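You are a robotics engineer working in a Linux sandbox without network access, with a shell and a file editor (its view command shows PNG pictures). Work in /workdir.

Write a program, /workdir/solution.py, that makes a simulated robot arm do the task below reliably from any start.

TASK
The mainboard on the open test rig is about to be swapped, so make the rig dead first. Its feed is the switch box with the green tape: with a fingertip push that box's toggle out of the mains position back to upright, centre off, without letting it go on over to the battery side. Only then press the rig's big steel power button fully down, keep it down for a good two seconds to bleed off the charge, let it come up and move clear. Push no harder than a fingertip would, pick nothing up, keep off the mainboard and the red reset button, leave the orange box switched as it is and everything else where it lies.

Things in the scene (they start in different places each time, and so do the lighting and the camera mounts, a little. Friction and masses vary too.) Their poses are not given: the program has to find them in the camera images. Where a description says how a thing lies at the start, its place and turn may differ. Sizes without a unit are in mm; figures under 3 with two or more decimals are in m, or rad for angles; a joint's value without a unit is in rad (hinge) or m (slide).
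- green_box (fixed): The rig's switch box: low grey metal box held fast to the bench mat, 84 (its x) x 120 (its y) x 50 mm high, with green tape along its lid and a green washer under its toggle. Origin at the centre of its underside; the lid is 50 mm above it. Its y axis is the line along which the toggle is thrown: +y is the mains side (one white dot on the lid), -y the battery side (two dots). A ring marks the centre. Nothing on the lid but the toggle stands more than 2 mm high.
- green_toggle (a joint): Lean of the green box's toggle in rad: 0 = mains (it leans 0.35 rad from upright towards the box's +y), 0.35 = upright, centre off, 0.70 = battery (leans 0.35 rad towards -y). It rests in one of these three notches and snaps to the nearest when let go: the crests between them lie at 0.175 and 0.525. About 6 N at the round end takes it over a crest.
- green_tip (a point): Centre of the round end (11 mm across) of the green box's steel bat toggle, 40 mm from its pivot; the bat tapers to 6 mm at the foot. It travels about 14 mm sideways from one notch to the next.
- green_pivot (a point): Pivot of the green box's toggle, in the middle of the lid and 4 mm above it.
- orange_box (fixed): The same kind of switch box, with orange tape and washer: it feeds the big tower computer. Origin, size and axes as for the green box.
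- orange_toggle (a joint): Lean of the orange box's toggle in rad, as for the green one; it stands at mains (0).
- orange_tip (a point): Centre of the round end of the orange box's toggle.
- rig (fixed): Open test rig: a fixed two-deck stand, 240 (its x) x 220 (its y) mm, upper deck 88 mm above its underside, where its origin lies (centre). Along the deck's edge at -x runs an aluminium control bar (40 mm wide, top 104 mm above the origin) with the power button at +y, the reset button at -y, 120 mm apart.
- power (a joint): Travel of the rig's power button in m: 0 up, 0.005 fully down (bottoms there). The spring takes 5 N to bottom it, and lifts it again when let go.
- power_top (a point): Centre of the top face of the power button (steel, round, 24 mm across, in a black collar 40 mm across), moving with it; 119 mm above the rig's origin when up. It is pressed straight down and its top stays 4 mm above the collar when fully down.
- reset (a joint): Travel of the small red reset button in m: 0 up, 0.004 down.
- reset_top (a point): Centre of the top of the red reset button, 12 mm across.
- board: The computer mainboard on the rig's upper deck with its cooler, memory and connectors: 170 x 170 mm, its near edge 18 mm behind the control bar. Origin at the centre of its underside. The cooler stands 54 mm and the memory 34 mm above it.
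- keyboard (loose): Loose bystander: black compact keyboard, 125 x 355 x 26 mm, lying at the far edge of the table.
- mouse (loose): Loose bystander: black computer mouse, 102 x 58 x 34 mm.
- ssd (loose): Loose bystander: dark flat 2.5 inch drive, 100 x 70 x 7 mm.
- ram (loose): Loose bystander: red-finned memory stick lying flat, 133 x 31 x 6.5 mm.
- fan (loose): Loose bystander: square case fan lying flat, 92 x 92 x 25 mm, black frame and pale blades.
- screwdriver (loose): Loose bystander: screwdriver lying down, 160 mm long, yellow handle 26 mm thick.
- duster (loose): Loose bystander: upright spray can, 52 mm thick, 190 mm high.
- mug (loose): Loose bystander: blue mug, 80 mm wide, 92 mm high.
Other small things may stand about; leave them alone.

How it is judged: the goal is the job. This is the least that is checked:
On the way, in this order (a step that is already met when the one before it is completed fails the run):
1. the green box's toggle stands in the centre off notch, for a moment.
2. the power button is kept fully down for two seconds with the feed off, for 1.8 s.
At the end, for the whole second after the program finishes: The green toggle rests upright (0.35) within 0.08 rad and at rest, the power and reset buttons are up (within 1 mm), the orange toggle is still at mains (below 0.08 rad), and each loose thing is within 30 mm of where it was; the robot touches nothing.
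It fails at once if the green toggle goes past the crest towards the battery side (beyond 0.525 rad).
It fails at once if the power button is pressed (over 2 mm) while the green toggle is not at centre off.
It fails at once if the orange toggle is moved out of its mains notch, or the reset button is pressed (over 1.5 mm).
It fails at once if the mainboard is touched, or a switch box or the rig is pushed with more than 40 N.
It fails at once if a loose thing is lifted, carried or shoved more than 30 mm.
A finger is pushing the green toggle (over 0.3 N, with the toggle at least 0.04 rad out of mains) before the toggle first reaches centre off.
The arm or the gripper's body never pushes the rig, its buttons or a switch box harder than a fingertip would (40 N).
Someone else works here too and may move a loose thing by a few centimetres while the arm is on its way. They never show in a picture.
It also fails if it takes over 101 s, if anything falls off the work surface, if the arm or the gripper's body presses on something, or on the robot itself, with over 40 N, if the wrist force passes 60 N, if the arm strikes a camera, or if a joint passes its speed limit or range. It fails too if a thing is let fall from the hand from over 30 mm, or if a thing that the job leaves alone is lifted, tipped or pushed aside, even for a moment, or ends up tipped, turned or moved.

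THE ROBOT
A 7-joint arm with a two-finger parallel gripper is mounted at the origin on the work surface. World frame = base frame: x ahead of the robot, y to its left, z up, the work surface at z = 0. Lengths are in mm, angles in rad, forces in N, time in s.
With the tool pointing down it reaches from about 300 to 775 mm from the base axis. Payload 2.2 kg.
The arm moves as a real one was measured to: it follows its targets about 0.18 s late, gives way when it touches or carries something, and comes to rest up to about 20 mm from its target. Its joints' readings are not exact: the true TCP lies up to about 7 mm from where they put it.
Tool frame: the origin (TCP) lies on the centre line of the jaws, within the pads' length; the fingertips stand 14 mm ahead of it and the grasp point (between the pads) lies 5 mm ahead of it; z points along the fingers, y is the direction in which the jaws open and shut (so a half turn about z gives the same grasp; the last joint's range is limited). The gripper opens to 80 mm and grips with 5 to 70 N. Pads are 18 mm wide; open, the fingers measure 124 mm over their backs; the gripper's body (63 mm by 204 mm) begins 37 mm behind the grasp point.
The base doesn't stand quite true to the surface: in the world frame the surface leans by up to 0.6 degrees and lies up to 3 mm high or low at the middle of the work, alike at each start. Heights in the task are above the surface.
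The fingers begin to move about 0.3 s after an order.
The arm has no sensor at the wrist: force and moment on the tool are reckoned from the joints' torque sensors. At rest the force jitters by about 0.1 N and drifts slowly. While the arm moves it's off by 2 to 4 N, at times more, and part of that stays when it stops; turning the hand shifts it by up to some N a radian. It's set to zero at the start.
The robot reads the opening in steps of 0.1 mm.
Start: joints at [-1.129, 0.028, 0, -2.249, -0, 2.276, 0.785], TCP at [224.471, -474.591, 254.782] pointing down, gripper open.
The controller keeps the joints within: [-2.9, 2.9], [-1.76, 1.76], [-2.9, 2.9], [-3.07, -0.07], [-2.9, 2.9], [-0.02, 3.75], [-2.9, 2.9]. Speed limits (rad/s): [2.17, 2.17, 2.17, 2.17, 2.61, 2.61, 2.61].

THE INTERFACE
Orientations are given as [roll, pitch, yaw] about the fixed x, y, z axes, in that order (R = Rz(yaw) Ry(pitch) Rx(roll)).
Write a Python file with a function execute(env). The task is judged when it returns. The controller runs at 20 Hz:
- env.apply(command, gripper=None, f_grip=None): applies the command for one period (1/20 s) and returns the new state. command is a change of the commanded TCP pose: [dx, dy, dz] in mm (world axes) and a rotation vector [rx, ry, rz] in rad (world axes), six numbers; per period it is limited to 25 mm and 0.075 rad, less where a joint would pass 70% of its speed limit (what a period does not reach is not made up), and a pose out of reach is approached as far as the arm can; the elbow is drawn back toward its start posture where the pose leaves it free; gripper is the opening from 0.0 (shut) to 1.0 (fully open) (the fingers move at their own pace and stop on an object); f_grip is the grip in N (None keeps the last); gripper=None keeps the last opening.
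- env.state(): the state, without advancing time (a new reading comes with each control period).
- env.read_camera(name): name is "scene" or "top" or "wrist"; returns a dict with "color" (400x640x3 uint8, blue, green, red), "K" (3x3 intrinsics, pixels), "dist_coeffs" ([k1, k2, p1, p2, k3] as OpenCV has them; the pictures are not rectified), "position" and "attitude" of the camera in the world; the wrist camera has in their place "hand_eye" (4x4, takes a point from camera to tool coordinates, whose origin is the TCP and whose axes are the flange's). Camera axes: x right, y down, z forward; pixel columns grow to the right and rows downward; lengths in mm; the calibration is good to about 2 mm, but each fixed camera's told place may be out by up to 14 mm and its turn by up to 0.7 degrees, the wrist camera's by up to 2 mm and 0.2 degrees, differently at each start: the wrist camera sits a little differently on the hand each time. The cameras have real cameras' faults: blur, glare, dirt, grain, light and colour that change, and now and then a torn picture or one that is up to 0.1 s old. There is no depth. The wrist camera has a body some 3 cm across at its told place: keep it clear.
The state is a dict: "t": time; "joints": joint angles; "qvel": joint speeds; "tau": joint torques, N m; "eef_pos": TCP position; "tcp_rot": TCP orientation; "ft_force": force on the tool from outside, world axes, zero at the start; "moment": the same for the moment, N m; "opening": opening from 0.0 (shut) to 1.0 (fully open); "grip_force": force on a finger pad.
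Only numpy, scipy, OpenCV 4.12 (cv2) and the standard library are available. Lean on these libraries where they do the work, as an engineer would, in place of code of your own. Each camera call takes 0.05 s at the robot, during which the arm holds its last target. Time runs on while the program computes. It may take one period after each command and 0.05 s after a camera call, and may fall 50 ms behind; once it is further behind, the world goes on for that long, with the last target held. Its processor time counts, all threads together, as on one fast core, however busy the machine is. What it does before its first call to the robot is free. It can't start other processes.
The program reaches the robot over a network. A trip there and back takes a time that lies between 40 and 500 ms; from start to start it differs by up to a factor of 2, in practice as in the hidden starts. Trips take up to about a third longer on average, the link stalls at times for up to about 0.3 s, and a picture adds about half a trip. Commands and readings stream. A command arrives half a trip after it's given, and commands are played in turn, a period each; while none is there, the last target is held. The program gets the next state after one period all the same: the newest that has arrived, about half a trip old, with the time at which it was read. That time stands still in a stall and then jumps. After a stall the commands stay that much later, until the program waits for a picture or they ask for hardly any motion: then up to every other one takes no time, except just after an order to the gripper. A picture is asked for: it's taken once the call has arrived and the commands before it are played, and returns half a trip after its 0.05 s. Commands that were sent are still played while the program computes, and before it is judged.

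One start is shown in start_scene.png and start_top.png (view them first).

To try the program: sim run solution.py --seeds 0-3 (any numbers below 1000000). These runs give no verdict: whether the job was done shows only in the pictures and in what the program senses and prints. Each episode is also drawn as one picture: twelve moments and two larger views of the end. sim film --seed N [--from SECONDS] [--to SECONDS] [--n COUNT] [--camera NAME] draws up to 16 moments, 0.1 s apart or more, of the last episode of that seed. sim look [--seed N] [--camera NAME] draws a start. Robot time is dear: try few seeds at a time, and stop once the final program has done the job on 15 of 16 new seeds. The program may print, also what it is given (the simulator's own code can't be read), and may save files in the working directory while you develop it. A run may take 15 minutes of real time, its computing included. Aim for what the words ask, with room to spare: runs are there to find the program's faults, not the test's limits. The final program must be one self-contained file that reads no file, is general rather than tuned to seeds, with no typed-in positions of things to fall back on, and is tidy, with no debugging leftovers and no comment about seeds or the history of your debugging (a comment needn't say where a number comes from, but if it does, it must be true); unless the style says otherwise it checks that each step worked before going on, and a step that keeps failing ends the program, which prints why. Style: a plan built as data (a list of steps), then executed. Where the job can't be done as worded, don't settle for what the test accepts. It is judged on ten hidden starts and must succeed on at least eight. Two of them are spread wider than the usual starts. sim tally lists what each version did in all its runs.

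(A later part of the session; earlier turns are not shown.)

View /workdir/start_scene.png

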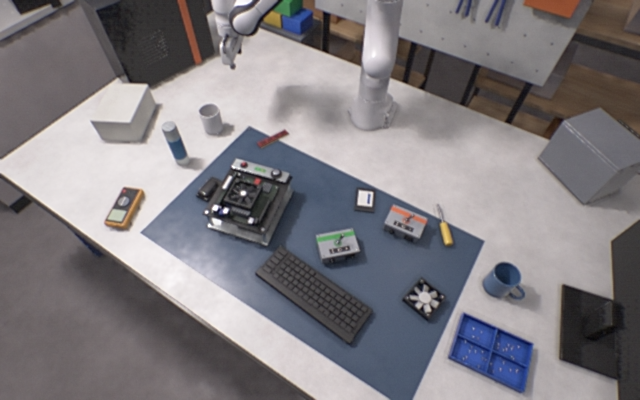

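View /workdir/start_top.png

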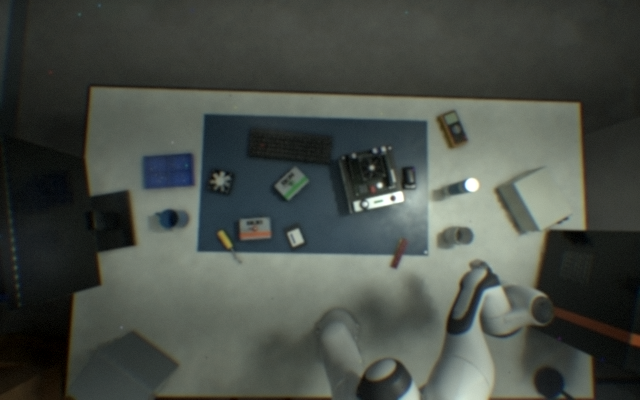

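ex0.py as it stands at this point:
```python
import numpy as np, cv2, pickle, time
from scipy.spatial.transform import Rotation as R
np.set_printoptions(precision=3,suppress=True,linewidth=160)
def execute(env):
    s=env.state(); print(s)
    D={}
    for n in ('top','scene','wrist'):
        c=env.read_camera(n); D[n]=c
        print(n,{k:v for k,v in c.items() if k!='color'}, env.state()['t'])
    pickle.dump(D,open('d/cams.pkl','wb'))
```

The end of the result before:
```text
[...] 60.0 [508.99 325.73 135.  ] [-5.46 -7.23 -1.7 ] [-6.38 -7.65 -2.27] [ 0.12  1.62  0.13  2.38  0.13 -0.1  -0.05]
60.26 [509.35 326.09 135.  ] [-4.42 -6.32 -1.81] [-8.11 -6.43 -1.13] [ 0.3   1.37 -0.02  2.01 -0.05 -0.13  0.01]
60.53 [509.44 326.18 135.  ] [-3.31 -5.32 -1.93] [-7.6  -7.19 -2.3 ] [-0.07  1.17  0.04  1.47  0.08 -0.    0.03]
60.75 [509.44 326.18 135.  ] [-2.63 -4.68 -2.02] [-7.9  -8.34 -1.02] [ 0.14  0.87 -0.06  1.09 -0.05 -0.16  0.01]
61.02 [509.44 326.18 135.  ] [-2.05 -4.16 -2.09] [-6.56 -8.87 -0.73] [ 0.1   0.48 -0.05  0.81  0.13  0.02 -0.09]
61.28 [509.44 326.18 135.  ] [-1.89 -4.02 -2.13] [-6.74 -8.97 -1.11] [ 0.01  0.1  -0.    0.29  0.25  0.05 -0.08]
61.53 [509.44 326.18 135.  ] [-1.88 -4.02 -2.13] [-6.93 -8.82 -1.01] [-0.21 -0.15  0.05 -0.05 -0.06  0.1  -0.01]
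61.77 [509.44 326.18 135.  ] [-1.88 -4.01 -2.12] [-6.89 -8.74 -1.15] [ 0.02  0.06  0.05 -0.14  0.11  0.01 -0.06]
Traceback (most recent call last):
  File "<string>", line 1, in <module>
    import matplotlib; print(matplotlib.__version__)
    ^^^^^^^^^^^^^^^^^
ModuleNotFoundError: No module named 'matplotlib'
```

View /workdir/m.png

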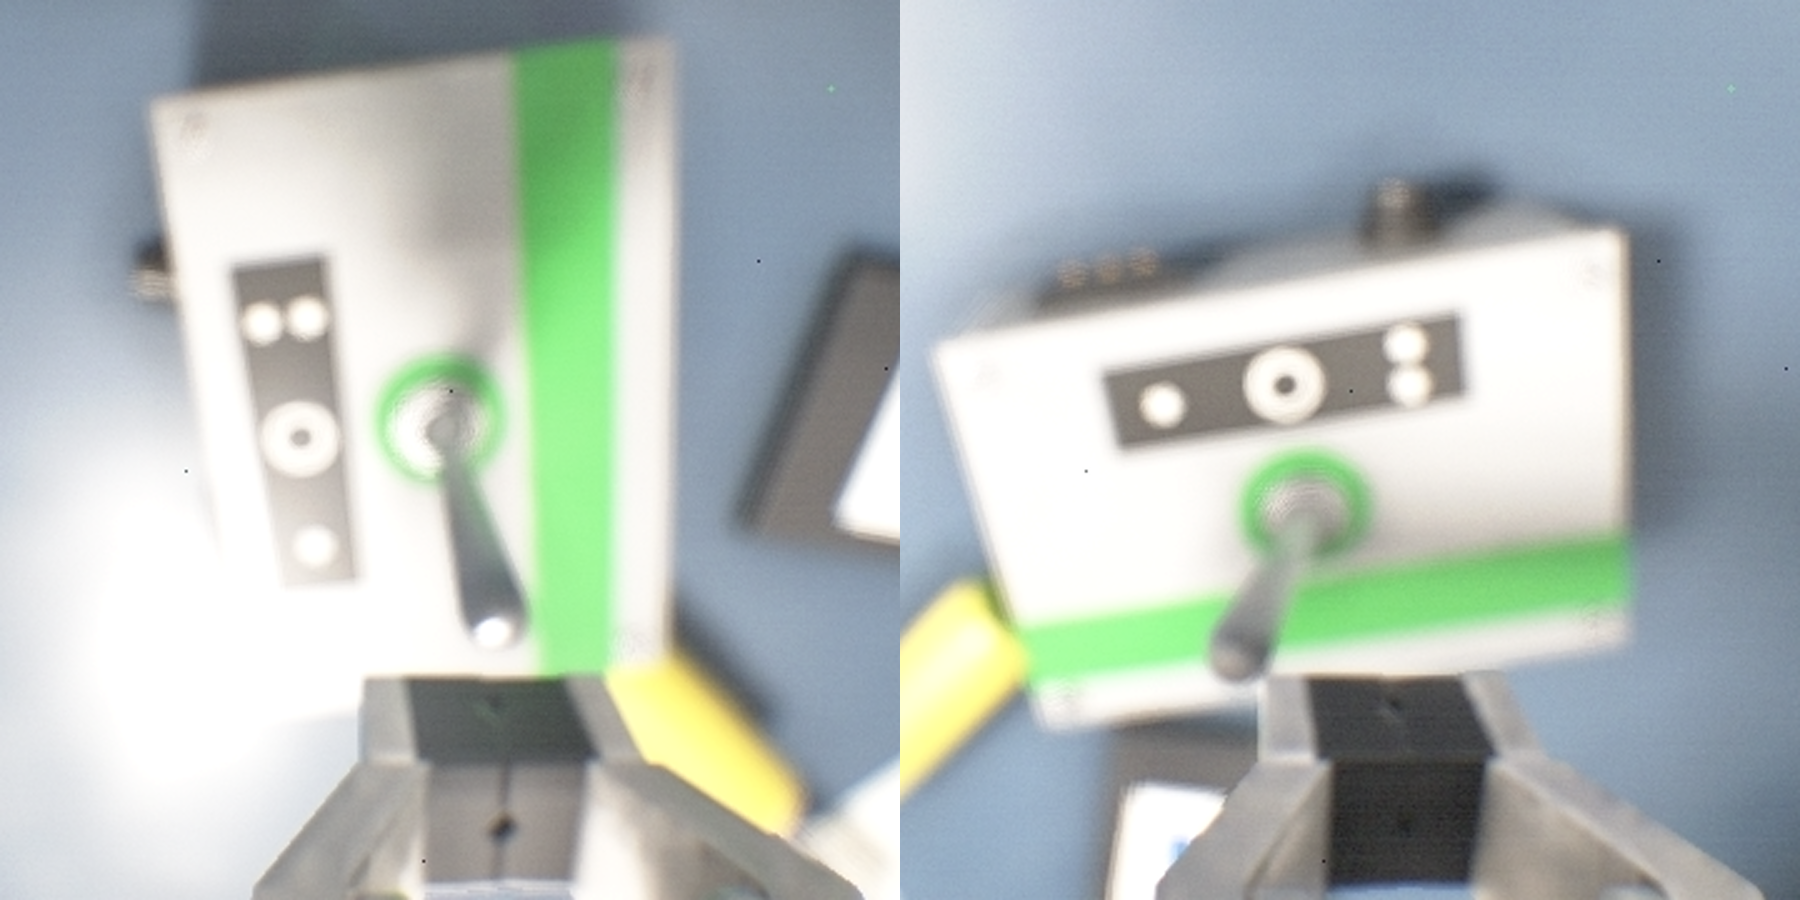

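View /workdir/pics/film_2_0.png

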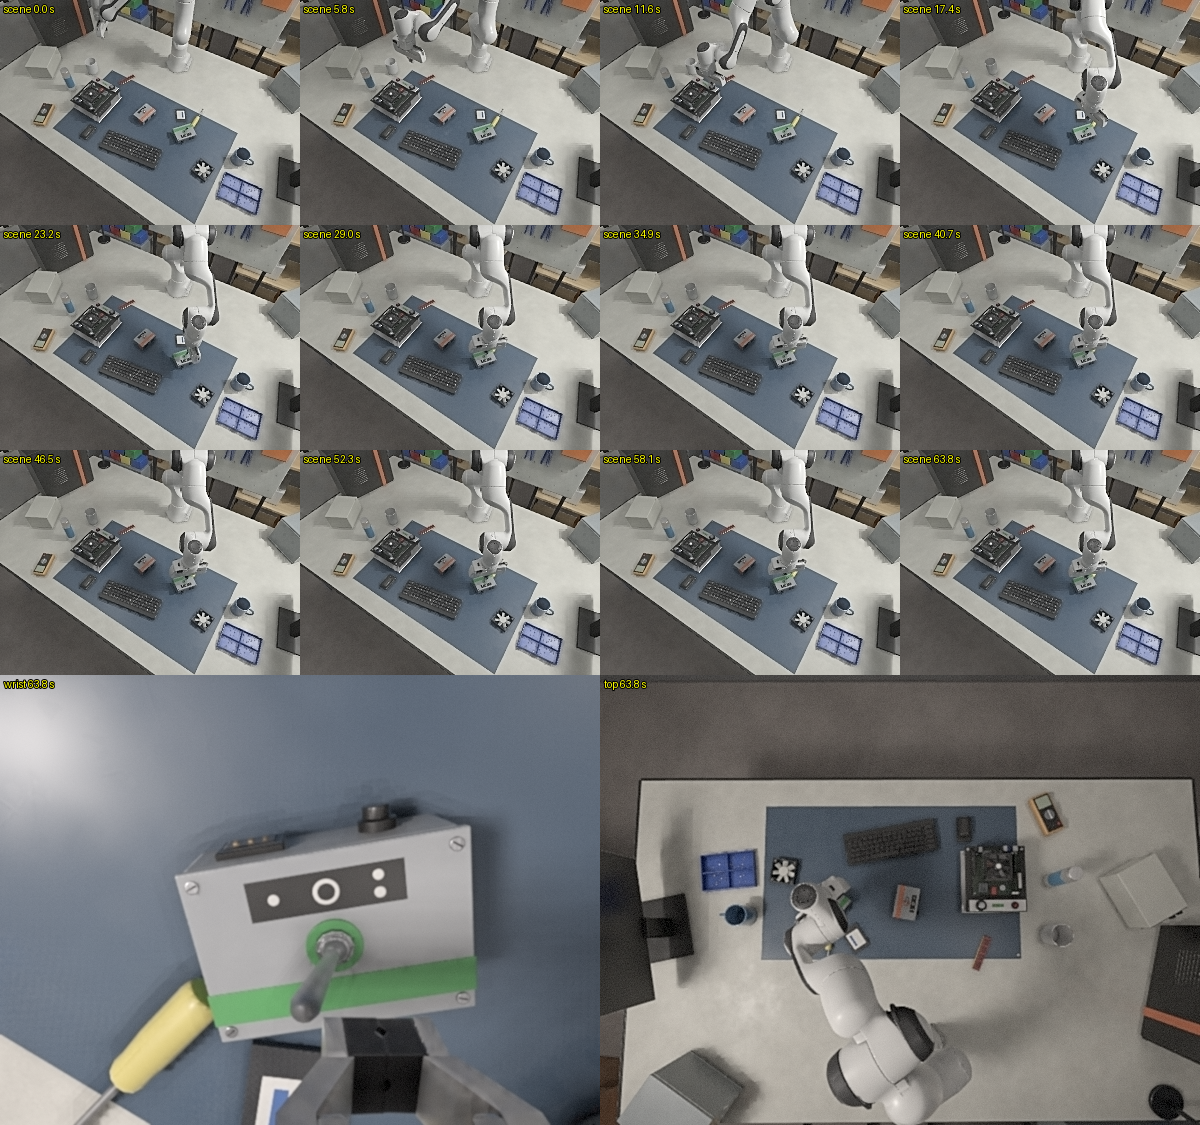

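```bash
cd /workdir; mkdir -p top; for i in 0 1 2 3 4 5 6 7; do cp pics/look_$((i+1)).png top/$i.png; done
for s in $(seq 8 39); do f=$(sim look --seed $s --camera top | awk '{print $2}'); cp $f top/$s.png; done
for s in 1 6 7; do f=$(sim look --seed $s --camera scene | awk '{print $2}'); cp $f d/sc$s.png; done
cat > a2.py <<'E'
import pickle,numpy as np,cv2
from scipy.spatial.transform import Rotation as R
im=[cv2.imread(f'top/{i}.png')[100:330,150:520] for i in range(8,38)]
cv2.imwrite('m.png',np.vstack([np.hstack(im[i:i+5]) for i in range(0,30,5)]))
log,shots=pickle.load(open('d/ex1.pkl','rb'))
def rect(k,c,yaw,z,half=(75,75),res=.25):
    cam,s=shots[k]; T=np.eye(4); T[:3,:3]=R.from_euler('xyz',s['tcp_rot']).as_matrix(); T[:3,3]=s['eef_pos']; T=np.linalg.inv(T@cam['hand_eye'])
    X,Y=np.meshgrid(np.arange(half[0],-half[0],-res),np.arange(half[1],-half[1],-res),indexing='ij')
    P=R.from_euler('z',yaw).apply(np.c_[X.ravel(),Y.ravel(),0*X.ravel()])+[*c,z]
    uv=cv2.projectPoints(P,cv2.Rodrigues(T[:3,:3])[0],T[:3,3],cam['K'],cam['dist_coeffs'])[0].reshape(*X.shape,2).astype('f4')
    return cv2.remap(cam['color'],uv,None,cv2.INTER_CUBIC)
a=np.hstack([rect(k,(509,326),.85,50) for k in (4,5,6)])
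b=np.hstack([rect(k,(502,-261),0,104) for k in (0,1,2)])
c=np.hstack([cv2.imread(f'd/sc{s}.png')[:,20:620] for s in (1,6,7)])
cv2.imwrite('m2.png',np.vstack([a,b,c]))
E
python3 a2.py
```

View /workdir/m.png

View /workdir/m2.png

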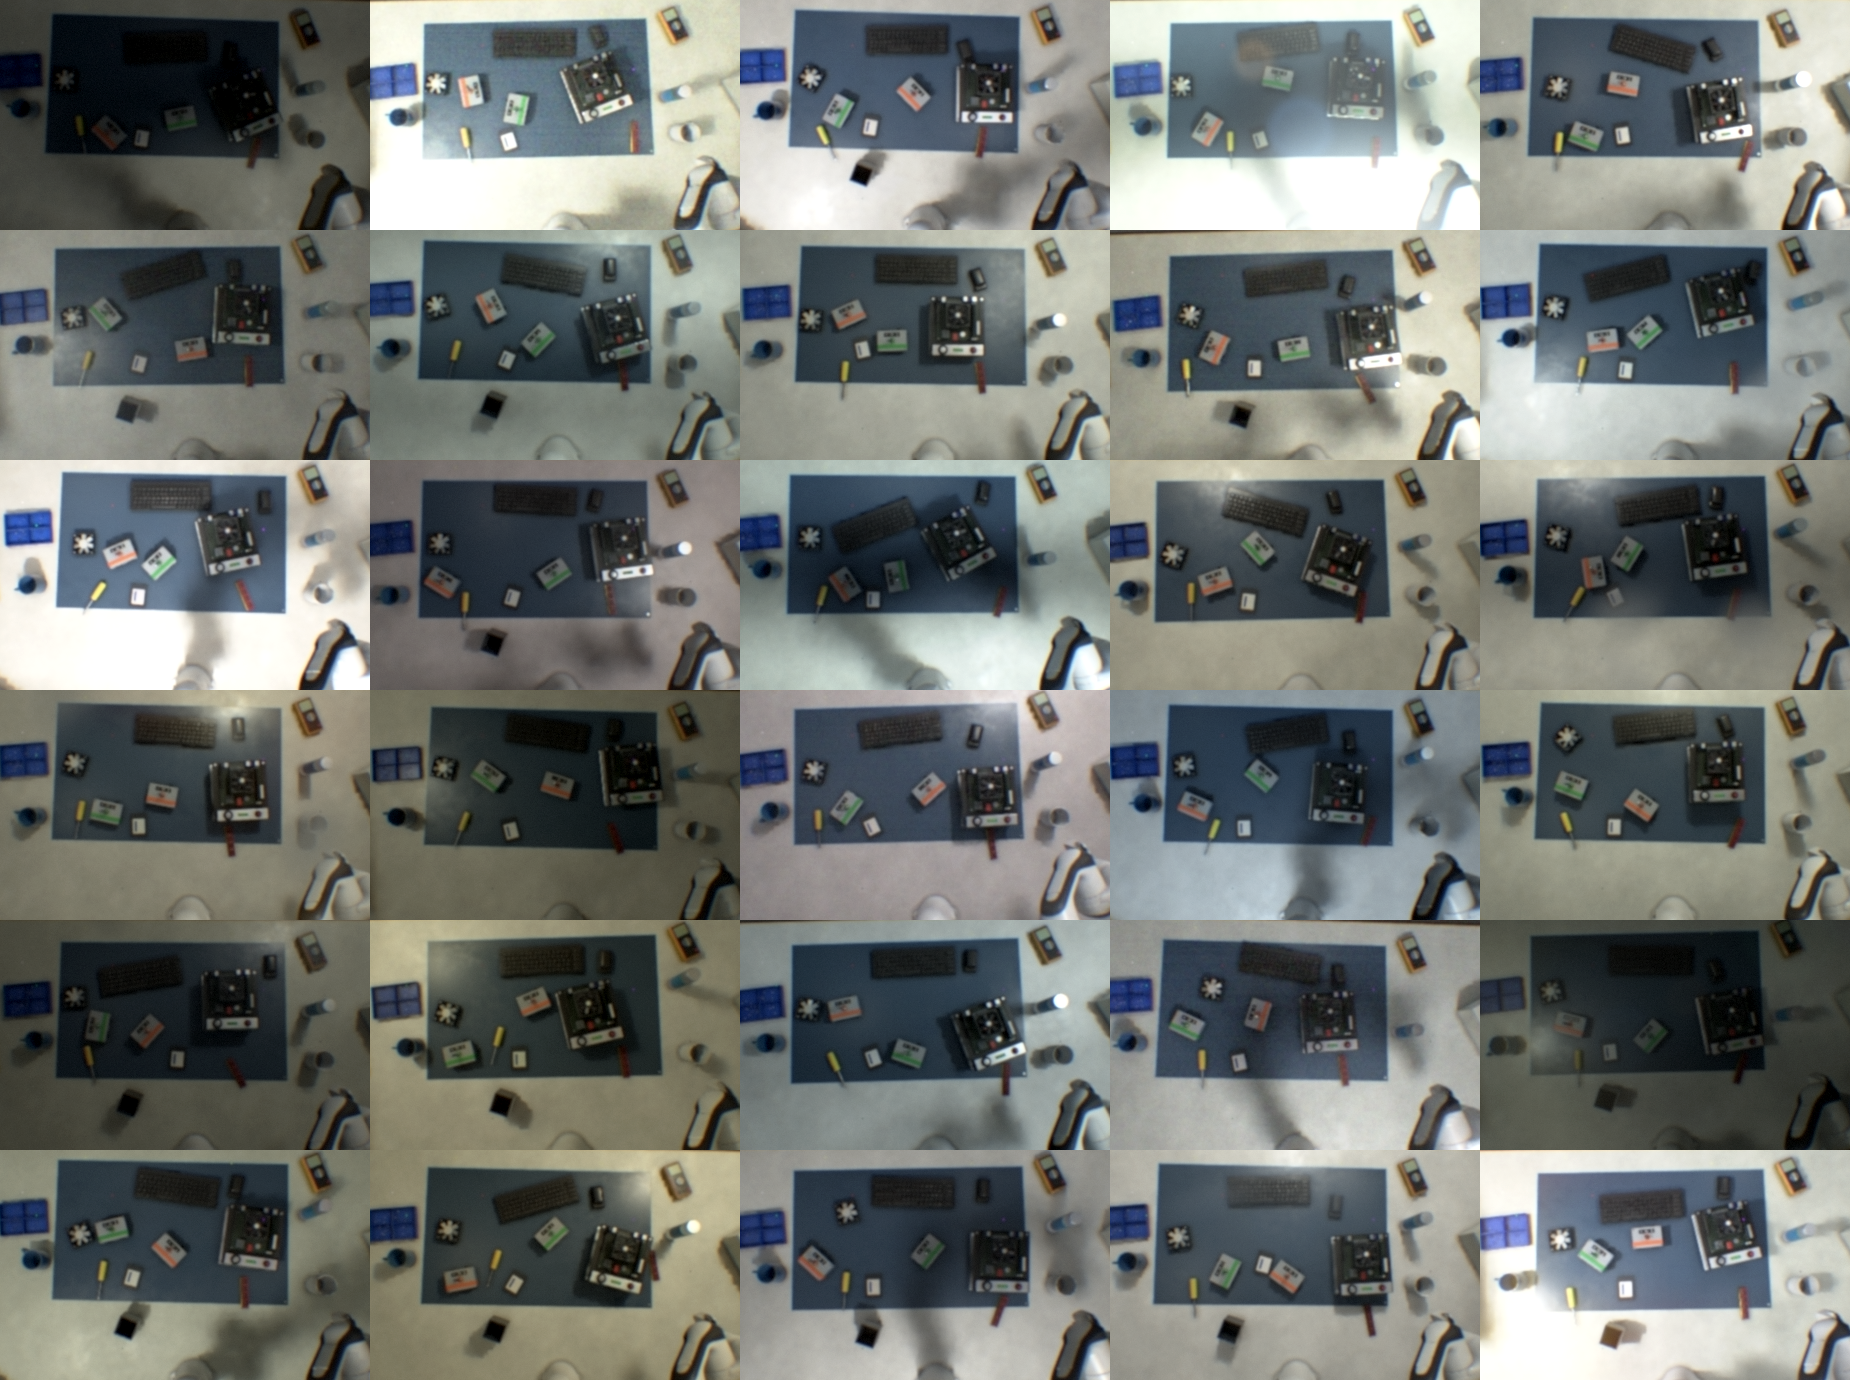

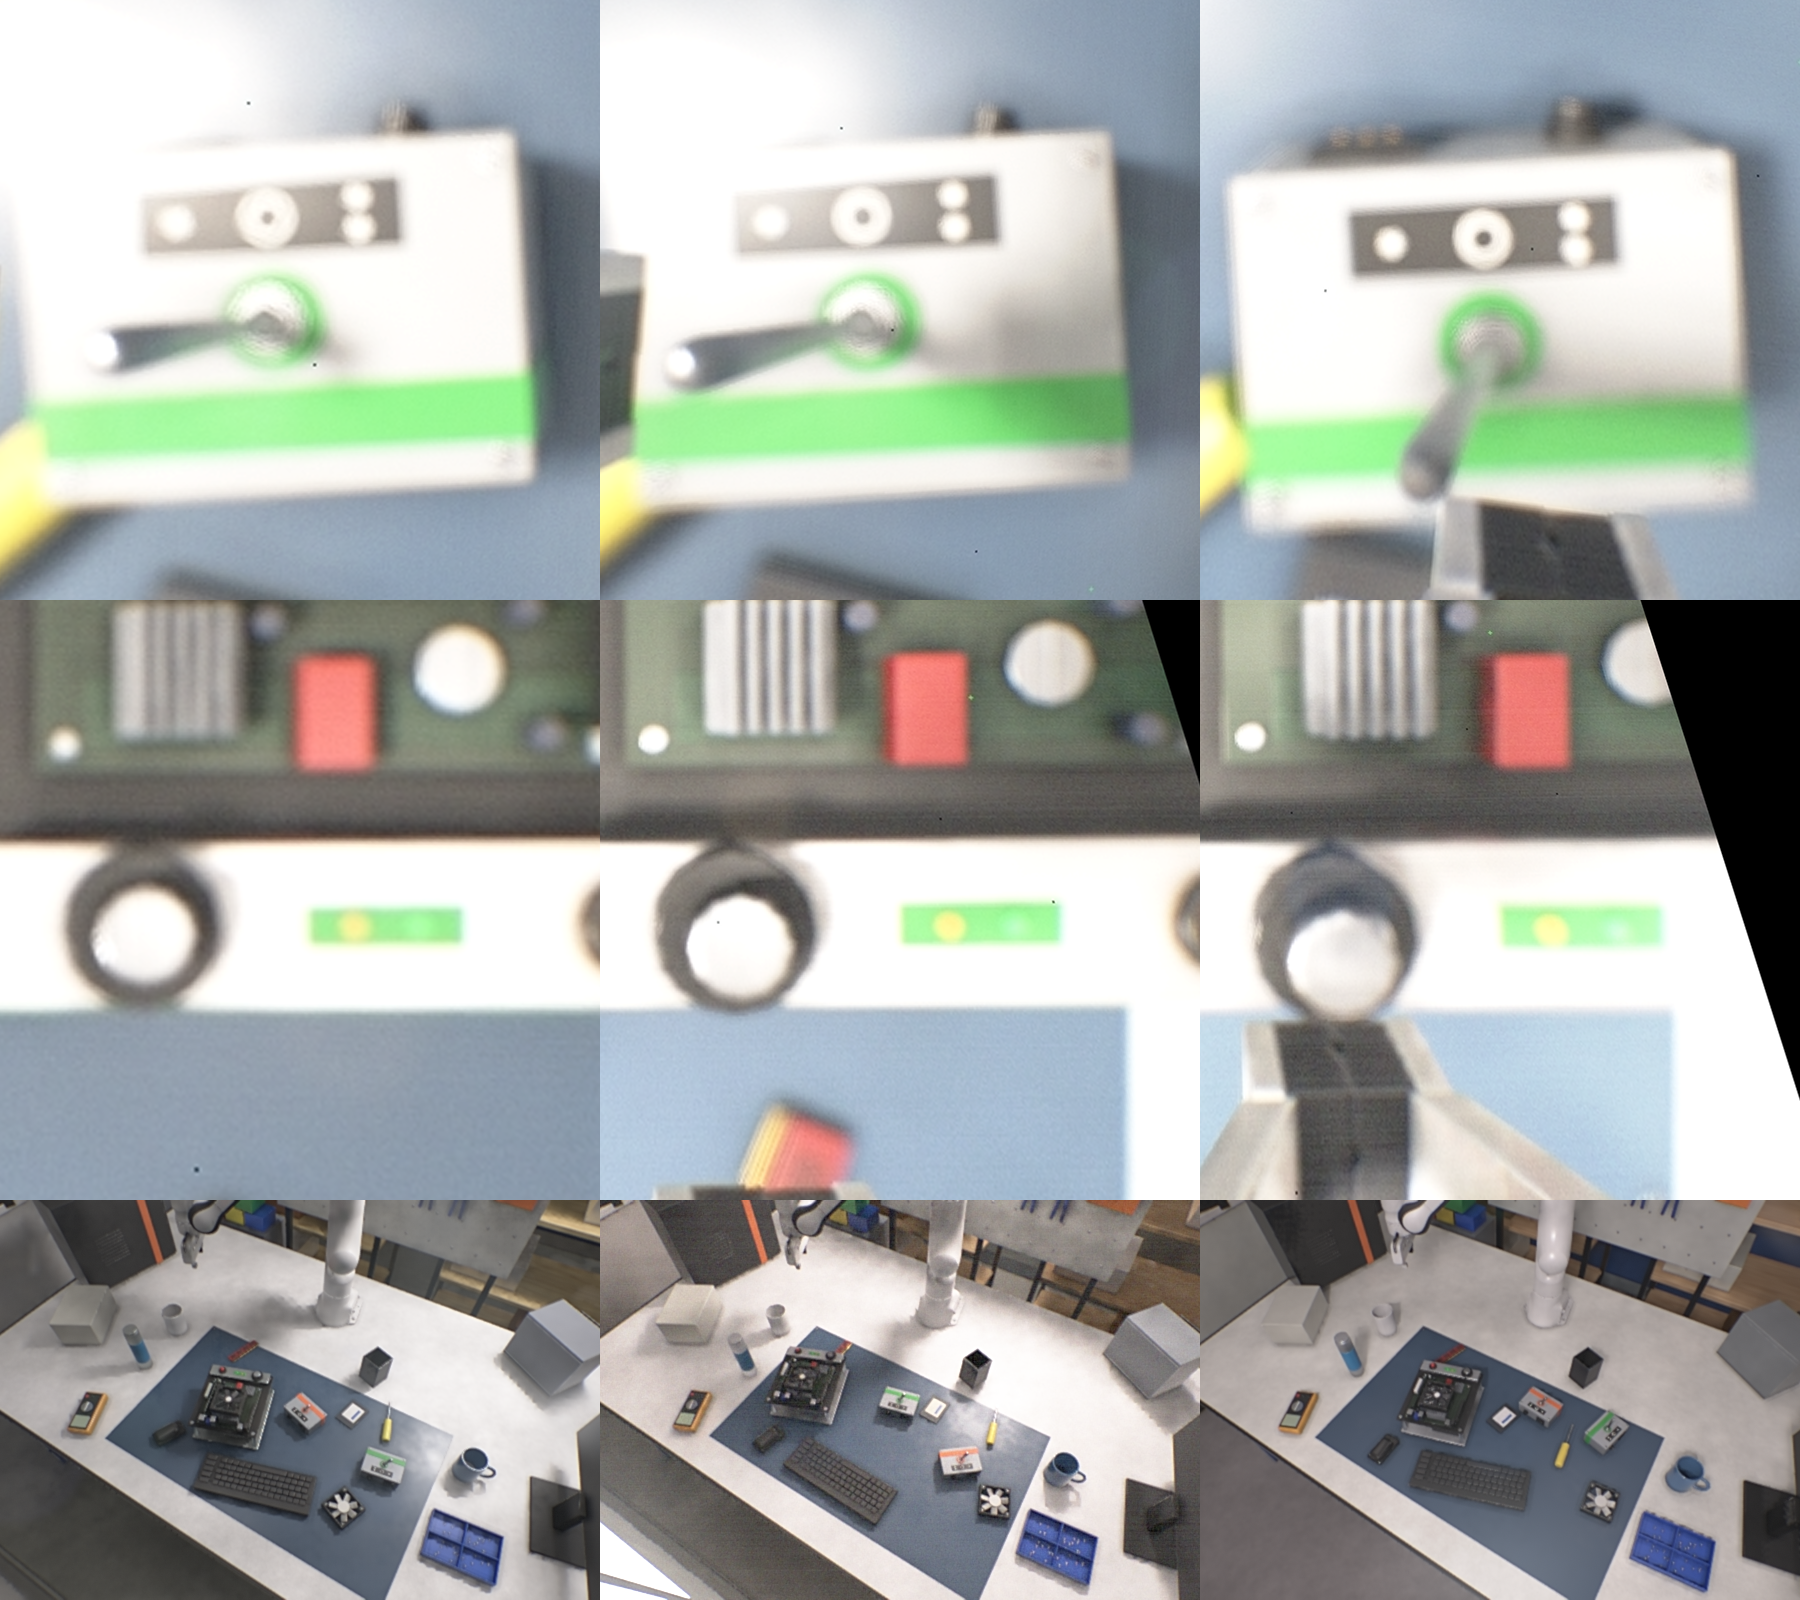

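```bash
cd /workdir; cat > solution.py <<'E'
"""Make the test rig dead: feed toggle to centre off, then hold the power button down.

The green box's lid and the rig's control bar are found by matching drawings of them to
the pictures: roughly in a fixed camera, then finely in the wrist camera. Both pushes are
made slowly with the shut fingertips, watching position and force. Units: mm, rad, N, s.
"""
from collections import deque, namedtuple

import cv2
import numpy as np
from scipy.optimize import least_squares
from scipy.spatial.transform import Rotation

cv2.setNumThreads(1)

# Robot
PERIOD = 0.05
UP = np.array([0.0, 0.0, 1.0])
TIP_AHEAD = 14.0            # fingertips ahead of the TCP
TIP_HALF_WIDTH = 9.0
TRAVEL_HEIGHT = 270.0       # fingertips clear of everything on the bench
TRAVEL_SPEED = 210.0
NEAR_SPEED = 70.0
TURN_SPEED = 0.7
REACH_CENTRE, REACH_HALF = (540.0, 0.0), (270.0, 600.0)   # area searched in front of the arm
ATTEMPTS = 3

# Toggle, measured from the middle of the lid
PIVOT_HEIGHT, BAT_LENGTH, BALL_RADIUS = 4.0, 40.0, 5.5
MAINS, CENTRE, BATTERY = 0.0, 0.35, 0.70
LEAN_TOLERANCE = 0.1
PUSH_HEIGHT = 33.0
PUSH_GAP = 9.0              # between finger and ball before the push
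PUSH_TRAVEL = 9.5           # of the ball: past the first crest (7), well short of the next (21)
PUSH_TRAVEL_RETRY = 2.0
PUSH_SPEED = 4.0
PUSH_FORCE_LIMIT = 18.0

# Power button, measured from the top of the control bar
BUTTON_HEIGHT, BUTTON_TRAVEL = 15.0, 5.0
PRESS_GAP = 10.0
PRESS_SPEED = 5.0
PRESS_FORCE = 10.0
PRESS_FORCE_LIMIT = 25.0
HOLD_TIME = 2.5


class StepFailed(Exception):
    """A step did not work and may be tried again."""


class Abort(Exception):
    """Going on would not be safe."""


# ---------------------------------------------------------------- drawings of the things

LIGHT, DARK, GREEN, WHITE, FITTING, MOVING = range(6)
BRIGHTNESS = np.array([1.0, 0.1, 0.6, 1.0, 0.6, 0.8], np.float32)

Plate = namedtuple("Plate", "material centre half")
Rod = namedtuple("Rod", "material foot head foot_radius head_radius")
# A flat face at a height over the bench, with its outline (centre, half) in the thing's
# frame. parts(joint) lists what stands on it, from the bottom up.
Model = namedtuple("Model", "name height centre half parts")


def disc(material, centre, radius):
    return Rod(material, centre, centre, radius, radius)


def ball_centre(lean):
    tilt = CENTRE - lean
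    return np.array([0.0, BAT_LENGTH * np.sin(tilt), PIVOT_HEIGHT + BAT_LENGTH * np.cos(tilt)])


def lid_parts(lean):
    return [
        Plate(GREEN, (-25, 0, 0.3), (8, 60)),
        Plate(DARK, (25, 0, 0.5), (8, 32)),
        disc(WHITE, (25, 22, 0.8), 3),
        disc(WHITE, (21, -22, 0.8), 3),
        disc(WHITE, (29, -22, 0.8), 3),
        disc(WHITE, (25, 0, 0.8), 6.3),
        disc(DARK, (25, 0, 1), 3.7),
        disc(GREEN, (0, 0, 1), 13),
        Rod(FITTING, (0, 0, 1), (0, 0, 4), 8, 8),
        Rod(MOVING, (0, 0, PIVOT_HEIGHT), ball_centre(lean), 3, BALL_RADIUS),
    ]


def bar_parts(travel):
    return [
        Plate(GREEN, (0, -60, 0.3), (6, 20)),
        Rod(DARK, (0, -120, 0), (0, -120, 5), 13, 13),
        Rod(FITTING, (0, -120, 5), (0, -120, 10), 6, 6),
        Rod(DARK, (0, 0, 0), (0, 0, 6), 20, 20),
        disc(MOVING, (0, 0, BUTTON_HEIGHT - travel), 12),
    ]


BOX = Model("green box", 50.0, (0, 0), (42, 60), lid_parts)        # origin under the pivot
BAR = Model("control bar", 104.0, (0, -60), (20, 100), bar_parts)  # origin under the power button


class Pose(namedtuple("Pose", "origin yaw")):
    def direction(self, vectors):
        return vectors @ Rotation.from_euler("z", self.yaw).as_matrix().T

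    def to_world(self, points):
        return self.origin + self.direction(points)

    def to_local(self, points):
        return (points - self.origin) @ Rotation.from_euler("z", self.yaw).as_matrix()


def grid(centre, half, pitch):
    """Points of the plane z = 0; x runs down the rows, y along the columns."""
    axes = [c + pitch * np.arange(-int(h / pitch), int(h / pitch) + 1) for c, h in zip(centre, half)]
    x, y = np.meshgrid(*axes, indexing="ij")
    return np.dstack([x, y, np.zeros_like(x)])


def draw(parts, points, eye, blur, bloom=0.0):
    """Share of each material on the sight lines from the eye through the points.

    Edges are soft by blur; glare lets bright parts grow over dark ones by bloom.
    """
    rays = (points - eye).astype(np.float32)
    slope_x, slope_y = rays[..., 0] / rays[..., 2], rays[..., 1] / rays[..., 2]

    def miss(point):
        x, y, z = (float(v) for v in point - eye)
        return slope_x * z - x, slope_y * z - y

    shares = np.zeros((len(BRIGHTNESS),) + slope_x.shape, np.float32)
    for part in parts:
        if isinstance(part, Plate):
            x, y = miss(part.centre)
            outside = np.maximum(abs(x) - part.half[0], abs(y) - part.half[1])
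        else:
            (x, y), (head_x, head_y) = miss(part.foot), miss(part.head)
            dx, dy = head_x - x, head_y - y
            along = np.clip(-(x * dx + y * dy) / (dx * dx + dy * dy + 1e-6), 0, 1)
            radius = part.foot_radius + along * (part.head_radius - part.foot_radius)
            outside = cv2.magnitude(x + along * dx, y + along * dy) - radius
        outside += float(bloom if part.material in (DARK, GREEN) else -bloom)
        cover = 0.5 - 0.5 * np.tanh(outside / float(blur))
        shares *= 1 - cover
        shares[part.material] += cover
    return shares


# ---------------------------------------------------------------- vision

class View:
    """A picture with the place it was taken from."""

    def __init__(self, shot, state):
        self.image = cv2.GaussianBlur(shot["color"].astype(np.float32), (0, 0), 0.7)
        self.intrinsics, self.distortion = shot["K"], shot["dist_coeffs"]
        if "hand_eye" in shot:
            tool = Rotation.from_euler("xyz", state["tcp_rot"]).as_matrix()
            self.axes = tool @ shot["hand_eye"][:3, :3]
            self.eye = state["eef_pos"] + tool @ shot["hand_eye"][:3, 3]
        else:
            self.axes = Rotation.from_euler("xyz", shot["attitude"]).as_matrix()
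            self.eye = np.asarray(shot["position"])

    def colours(self, points):
        """The picture resampled at a grid of world points."""
        seen = ((points - self.eye) @ self.axes).reshape(-1, 3)
        pixels = cv2.projectPoints(seen, np.zeros(3), np.zeros(3), self.intrinsics, self.distortion)[0]
        pixels = pixels.reshape(*points.shape[:2], 2).astype(np.float32)
        return cv2.remap(self.image, pixels, None, cv2.INTER_LINEAR, borderMode=cv2.BORDER_REPLICATE)


def search(view, model, centre, half, yaws, pitch):
    """Template search over an area and some turns; returns the best pose and its correlation."""
    margin = np.hypot(*model.half) + 10
    area = grid(centre, np.add(half, margin), pitch) + model.height * UP
    blue, green, red = cv2.split(np.log(view.colours(area) + 15))
    channels = [(blue + green + red) / 3, green - (blue + red) / 2]
    patch = grid((0, 0), (margin, margin), pitch)
    middle = np.array([*model.centre, 0.0])
    parts = [Plate(LIGHT, middle, model.half)] + model.parts(0.0)
    best_pose, best_score = None, -np.inf
    for yaw in yaws:
        turn = Pose(np.zeros(3), yaw)
        local = turn.to_local(patch)
        mask = np.all(abs(local[..., :2]) < np.add(model.half, 8), axis=2).astype(np.float32)
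        shares = draw(parts, local + middle, 1e4 * UP, blur=pitch)
        templates = [np.tensordot(BRIGHTNESS, shares, 1), shares[GREEN]]
        scores = sum(cv2.matchTemplate(channel, template, cv2.TM_CCOEFF_NORMED, mask=mask)
                     for channel, template in zip(channels, templates)) / 2
        scores[~(abs(scores) <= 1)] = 0
        _, score, _, (column, row) = cv2.minMaxLoc(scores)
        if score > best_score:
            place = area[row + len(patch) // 2, column + len(patch) // 2]
            best_pose, best_score = Pose(place - turn.direction(middle), yaw), score
    return best_pose, best_score


class Patch:
    """The part of a picture that shows a model's face, for comparison with drawings."""
    PITCH = 0.8

    def __init__(self, view, model, pose):
        self.model, self.eye = model, view.eye
        self.points = pose.to_world(grid(model.centre, np.subtract(model.half, 3), self.PITCH))
        self.seen = self.detail(view.colours(self.points)).reshape(-1, 3)
        self.seen /= np.linalg.norm(self.seen) + 1e-6

    @staticmethod
    def detail(image):
        """Takes out broad shading."""
        return (image - cv2.blur(image, (21, 21))).astype(float)

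    def misfit(self, pose, joint, blur, bloom):
        """What the drawing leaves unexplained when each material takes its best colour."""
        shares = draw(self.model.parts(joint), pose.to_local(self.points), pose.to_local(self.eye),
                      blur, bloom)
        basis = np.array([self.detail(share).ravel() for share in shares[DARK:]])
        colours = np.linalg.solve(basis @ basis.T + 1e-3 * np.eye(len(basis)), basis @ self.seen)
        return (basis.T @ colours - self.seen).ravel()


Sighting = namedtuple("Sighting", "pose joint quality")


def measure(view, model, guess, joints):
    """Pose and joint value of a thing in a close picture; quality is the share explained."""
    middle = guess.to_world(np.array([*model.centre, 0.0]))
    pose, _ = search(view, model, middle[:2], (40, 40), guess.yaw + np.linspace(-0.15, 0.15, 5), 2.0)
    values, joint = np.array([*pose.origin, pose.yaw, 1.5, 0.0]), joints[0]
    scale = np.array([1, 1, 3, 0.02, 0.3, 0.3])
    for _ in range(2):
        patch, start = Patch(view, model, pose), values

        def misfit(values, joint):
            x, y, z, yaw, blur, bloom = values
            return patch.misfit(Pose(np.array([x, y, z]), yaw), joint, max(blur, 0.3), bloom)

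        fit = least_squares(lambda step: misfit(start + scale * (step - 1), joint), np.ones(6),
                            diff_step=0.02, ftol=2e-3, max_nfev=8)
        values = start + scale * (fit.x - 1)
        pose = Pose(values[:3], values[3])
        costs = [np.sum(misfit(values, candidate) ** 2) for candidate in joints]
        joint = joints[np.argmin(costs)]
    return Sighting(pose, joint, 1 - min(costs))


# ---------------------------------------------------------------- motion

class Arm:
    """Moves the shut fingertips, pointing down, and keeps track of the commanded pose."""

    def __init__(self, env):
        self.env = env
        self.state = env.state()
        self.recent = deque([self.state], maxlen=6)   # distinct readings only
        self.repeats = 0
        self.command = self.tip
        self.attitude = Rotation.from_euler("xyz", self.state["tcp_rot"])

    @property
    def tip(self):
        tool = Rotation.from_euler("xyz", self.state["tcp_rot"])
        return self.state["eef_pos"] + tool.apply([0, 0, TIP_AHEAD])

    @property
    def time(self):
        return self.state["t"]

    @property
    def force(self):
        return np.mean([state["ft_force"] for state in self.recent], axis=0)

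    @property
    def still(self):
        return np.ptp([state["eef_pos"] for state in self.recent], axis=0).max() < 0.2

    @property
    def link_stalled(self):
        return self.repeats >= 2

    def tick(self, shift=(0, 0, 0), turn=(0, 0, 0)):
        self.state = self.env.apply(np.r_[shift, turn].astype(float), gripper=0.0, f_grip=20.0)
        self.command = self.command + shift
        self.attitude = Rotation.from_rotvec(turn) * self.attitude
        if self.time > self.recent[-1]["t"]:
            self.recent.append(self.state)
            self.repeats = 0
        else:
            self.repeats += 1

    def move(self, goal, speed, yaw=None):
        """Takes the command smoothly along a straight line."""
        shift, turn = goal - self.command, np.zeros(3)
        if yaw is not None:
            turn = (Rotation.from_euler("xyz", [np.pi, 0, yaw]) * self.attitude.inv()).as_rotvec()
        length = np.linalg.norm(shift)
        duration = max(length / speed, np.sqrt(length) / 12, np.linalg.norm(turn) / TURN_SPEED, 0.2)
        phases = np.linspace(0, np.pi, int(duration / PERIOD) + 2)
        for share in np.diff(-np.cos(phases) / 2):
            self.tick(share * shift, share * turn)

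    def settle(self):
        """Waits for the commands under way to be played and the arm to come to rest."""
        start = self.time
        while self.time < start + 0.8 or (not self.still and self.time < start + 2.5):
            self.tick()

    def place(self, goal, tolerance=2.0):
        """Brings the fingertips to a point, making up for what friction holds back."""
        self.move(goal, NEAR_SPEED)
        self.settle()
        for _ in range(3):
            if abs(goal - self.tip).max() < tolerance:
                break
            self.move(self.command + np.clip(goal - self.tip, -15, 15), NEAR_SPEED)
            self.settle()
        if abs(goal - self.tip).max() > 2 * tolerance:
            raise StepFailed(f"fingertips stopped {np.linalg.norm(goal - self.tip):.1f} mm off")

    def creep(self, point, direction, speed):
        """One period of slow motion along a line, steering the fingertips back on to it."""
        if self.link_stalled:
            return self.tick()
        aside = point - self.tip
        aside -= (aside @ direction) * direction
        return self.tick(PERIOD * (speed * direction + np.clip(0.6 * aside, -3, 3)))

    def look(self, camera):
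        shot = self.env.read_camera(camera)
        self.state = self.env.state()
        return View(shot, self.state)
E
cat > t1.py <<'E'
import pickle,time,numpy as np,cv2
from solution import *
np.set_printoptions(precision=2,suppress=True,linewidth=200)
D=pickle.load(open('d/cams.pkl','rb')); ims=[]
for i in range(40):
    c=dict(D['top']); c['color']=cv2.imread(f'top/{i}.png'); v=View(c,None); im=c['color'].copy(); t=time.process_time(); o=[]
    for m in (BOX,BAR):
        p,s=search(v,m,REACH_CENTRE,REACH_HALF,np.arange(-np.pi,np.pi,.1),4.)
        o+=[p.origin,round(p.yaw,2),round(s,2)]
        q=(p.to_world(np.array([[0,0,0],[60,0,0.]]))-v.eye)@v.axes@c['K'].T; q=(q[:,:2]/q[:,2:]).astype(int)
        cv2.arrowedLine(im,tuple(q[0]),tuple(q[1]),(0,0,255),1)
    print(i,*o,round(time.process_time()-t,2)); ims.append(im[130:270,190:470])
cv2.imwrite('m.png',np.vstack([np.hstack(ims[i:i+5]) for i in range(0,40,5)]))
log,shots=pickle.load(open('d/ex1.pkl','rb'))
for k in range(7):
    t=time.process_time()
    a=(BAR,Pose(np.array([502,-211,104.]),0),np.linspace(0,5,6)) if k<3 else (BOX,Pose(np.array([509,326,50.]),.85),np.arange(-.1,.8,.025))
    print(k,measure(View(*shots[k]),*a),time.process_time()-t)
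E
python3 t1.py
```

View /workdir/m.png

```text
0 [508. 328.  50.] 0.86 0.84 [ 496.5 -212.1  104. ] 0.06 0.72 2.35
1 [544. 432.  50.] 0.16 0.88 [490.95 -47.81 104.  ] 0.36 0.79 2.37
2 [464. 316.  50.] -0.64 0.88 [ 422.49 -200.05  104.  ] -0.04 0.73 2.42
3 [524. 324.  50.] -0.24 0.88 [ 558.95 -195.81  104.  ] 0.36 0.81 2.48
4 [376. 376.  50.] -0.14 0.84 [ 422.54 -112.75  104.  ] 0.16 0.8 2.45
5 [596.  92.  50.] -0.94 0.88 [ 514.35 -117.74  104.  ] -0.24 0.75 2.47
6 [468. 108.  50.] 0.16 0.88 [ 458.95 -175.81  104.  ] 0.36 0.73 2.47
7 [424. 404.  50.] 1.26 0.89 [480.67 -77.99 104.  ] 0.26 0.8 2.49
8 [468.  44.  50.] 0.16 0.85 [ 410.95 -195.81  104.  ] 0.36 0.65 2.49
9 [508. 184.  50.] 1.36 0.9 [ 482.95 -119.81  104.  ] 0.36 0.83 2.4
10 [504. 380.  50.] 1.06 0.88 [ 470.49 -152.05  104.  ] -0.04 0.76 2.38
11 [636.  96.  50.] -0.24 0.87 [ 490.49 -156.05  104.  ] -0.04 0.64 2.33
12 [400. 348.  50.] -0.34 0.89 [ 394.54 -148.75  104.  ] 0.16 0.71 2.28
13 [616. 356.  50.] -0.84 0.85 [ 506.49 -140.05  104.  ] -0.04 0.79 2.32
14 [508.  92.  50.] 0.76 0.86 [ 436.67 -185.99  104.  ] 0.26 0.74 2.32
15 [504. 160.  50.] 0.06 0.9 [462.49 -40.05 104.  ] -0.04 0.82 2.32
16 [468.  28.  50.] 0.16 0.91 [ 402.54 -220.75  104.  ] 0.16 0.49 2.38
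17 [536. 112.  50.] 0.76 0.89 [ 536.67 -161.99  104.  ] 0.26 0.78 2.42
18 [532. 132.  50.] 0.76 0.9 [ 510.54 -108.75  104.  ] 0.16 0.79 2.4
19 [488.  28.  50.] 0.56 0.9 [ 478.54 -196.75  104.  ] 0.16 0.7 2.43
20 [480. 144.  50.] 1.76 0.89 [ 497.45 -102.19  104.  ] 0.46 0.77 2.44
21 [596. 176.  50.] -0.84 0.86 [468.1  -55.47 104.  ] -0.34 0.84 2.37
22 [576. 180.  50.] 0.96 0.86 [ 486.54 -128.75  104.  ] 0.16 0.78 2.33
23 [460. 348.  50.] -0.24 0.9 [ 436.5 -136.1  104. ] 0.06 0.8 2.35
24 [608. 304.  50.] -0.64 0.86 [ 500.5 -232.1  104. ] 0.06 0.77 2.33
25 [480. 344.  50.] 0.96 0.89 [ 412.5 -172.1  104. ] 0.06 0.78 2.35
26 [604. 160.  50.] -0.74 0.89 [434.49 -80.05 104.  ] -0.04 0.74 2.36
27 [568. 408.  50.] -0.34 0.89 [ 512.5 -124.1  104. ] 0.06 0.77 2.4
28 [524. 384.  50.] 1.36 0.87 [520.5 -96.1 104. ] 0.06 0.78 2.34
29 [412. 420.  50.] 0.26 0.89 [452.67 -73.99 104.  ] 0.26 0.8 2.32
30 [408.  92.  50.] -0.34 0.89 [ 374.95 -207.81  104.  ] 0.36 0.69 2.37
31 [528. 468.  50.] -0.44 0.89 [432.5 -56.1 104. ] 0.06 0.79 2.4
32 [480.  88.  50.] 0.86 0.87 [ 430.54 -192.75  104.  ] 0.16 0.8 2.34
33 [632. 328.  50.] 0.26 0.88 [ 496.47 -168.6   104.  ] -0.14 0.79 2.36
34 [616.  36.  50.] 0.76 0.89 [ 426.35 -145.74  104.  ] -0.24 0.81 2.4
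35 [540.  16.  50.] 0.86 0.9 [ 394.49 -208.05  104.  ] -0.04 0.74 2.41
36 [464. 308.  50.] 1.06 0.85 [ 384.5 -188.1  104. ] 0.06 0.72 2.39
37 [524. 312.  50.] -0.64 0.87 [ 488.67 -185.99  104.  ] 0.26 0.76 2.38
38 [564.  76.  50.] 0.26 0.88 [ 474.54 -176.75  104.  ] 0.16 0.82 2.36
39 [536.  72.  50.] -0.04 0.88 [ 516.67 -189.99  104.  ] 0.26 0.6 2.38
0 Sighting(pose=Pose(origin=array([ 495.35, -220.85,  108.05]), yaw=np.float64(0.011173507752816758)), joint=np.float64(5.0), quality=np.float64(0.8319254168586853)) 0.44937337000000355
1 Sighting(pose=Pose(origin=array([ 496.33, -218.17,  107.45]), yaw=np.float64(0.019045370991927664)), joint=np.float64(3.0), quality=np.float64(0.5911401255313865)) 0.7345678359999965
2 Sighting(pose=Pose(origin=array([ 494.62, -218.31,  103.13]), yaw=np.float64(0.003977445763199418)), joint=np.float64(1.0), quality=np.float64(0.6155187404858542)) 2.9689168799999948
3 Sighting(pose=Pose(origin=array([502.17, 322.64,  50.15]), yaw=np.float64(0.8981697828566282)), joint=np.float64(0.12499999999999994), quality=np.float64(0.8705567365836564)) 2.1724698099999955
4 Sighting(pose=Pose(origin=array([501.19, 326.46,  49.85]), yaw=np.float64(0.9051064413670851)), joint=np.float64(0.07499999999999996), quality=np.float64(0.7767581507035308)) 1.1613854900000007
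5 Sighting(pose=Pose(origin=array([501.12, 326.88,  51.76]), yaw=np.float64(0.9097813101323678)), joint=np.float64(0.04999999999999996), quality=np.float64(0.726969672905226)) 2.307357010000004
6 Sighting(pose=Pose(origin=array([501.57, 322.24,  53.97]), yaw=np.float64(0.9057583126944753)), joint=np.float64(-2.7755575615628914e-17), quality=np.float64(0.861700707931894)) 1.7648528400000032
```

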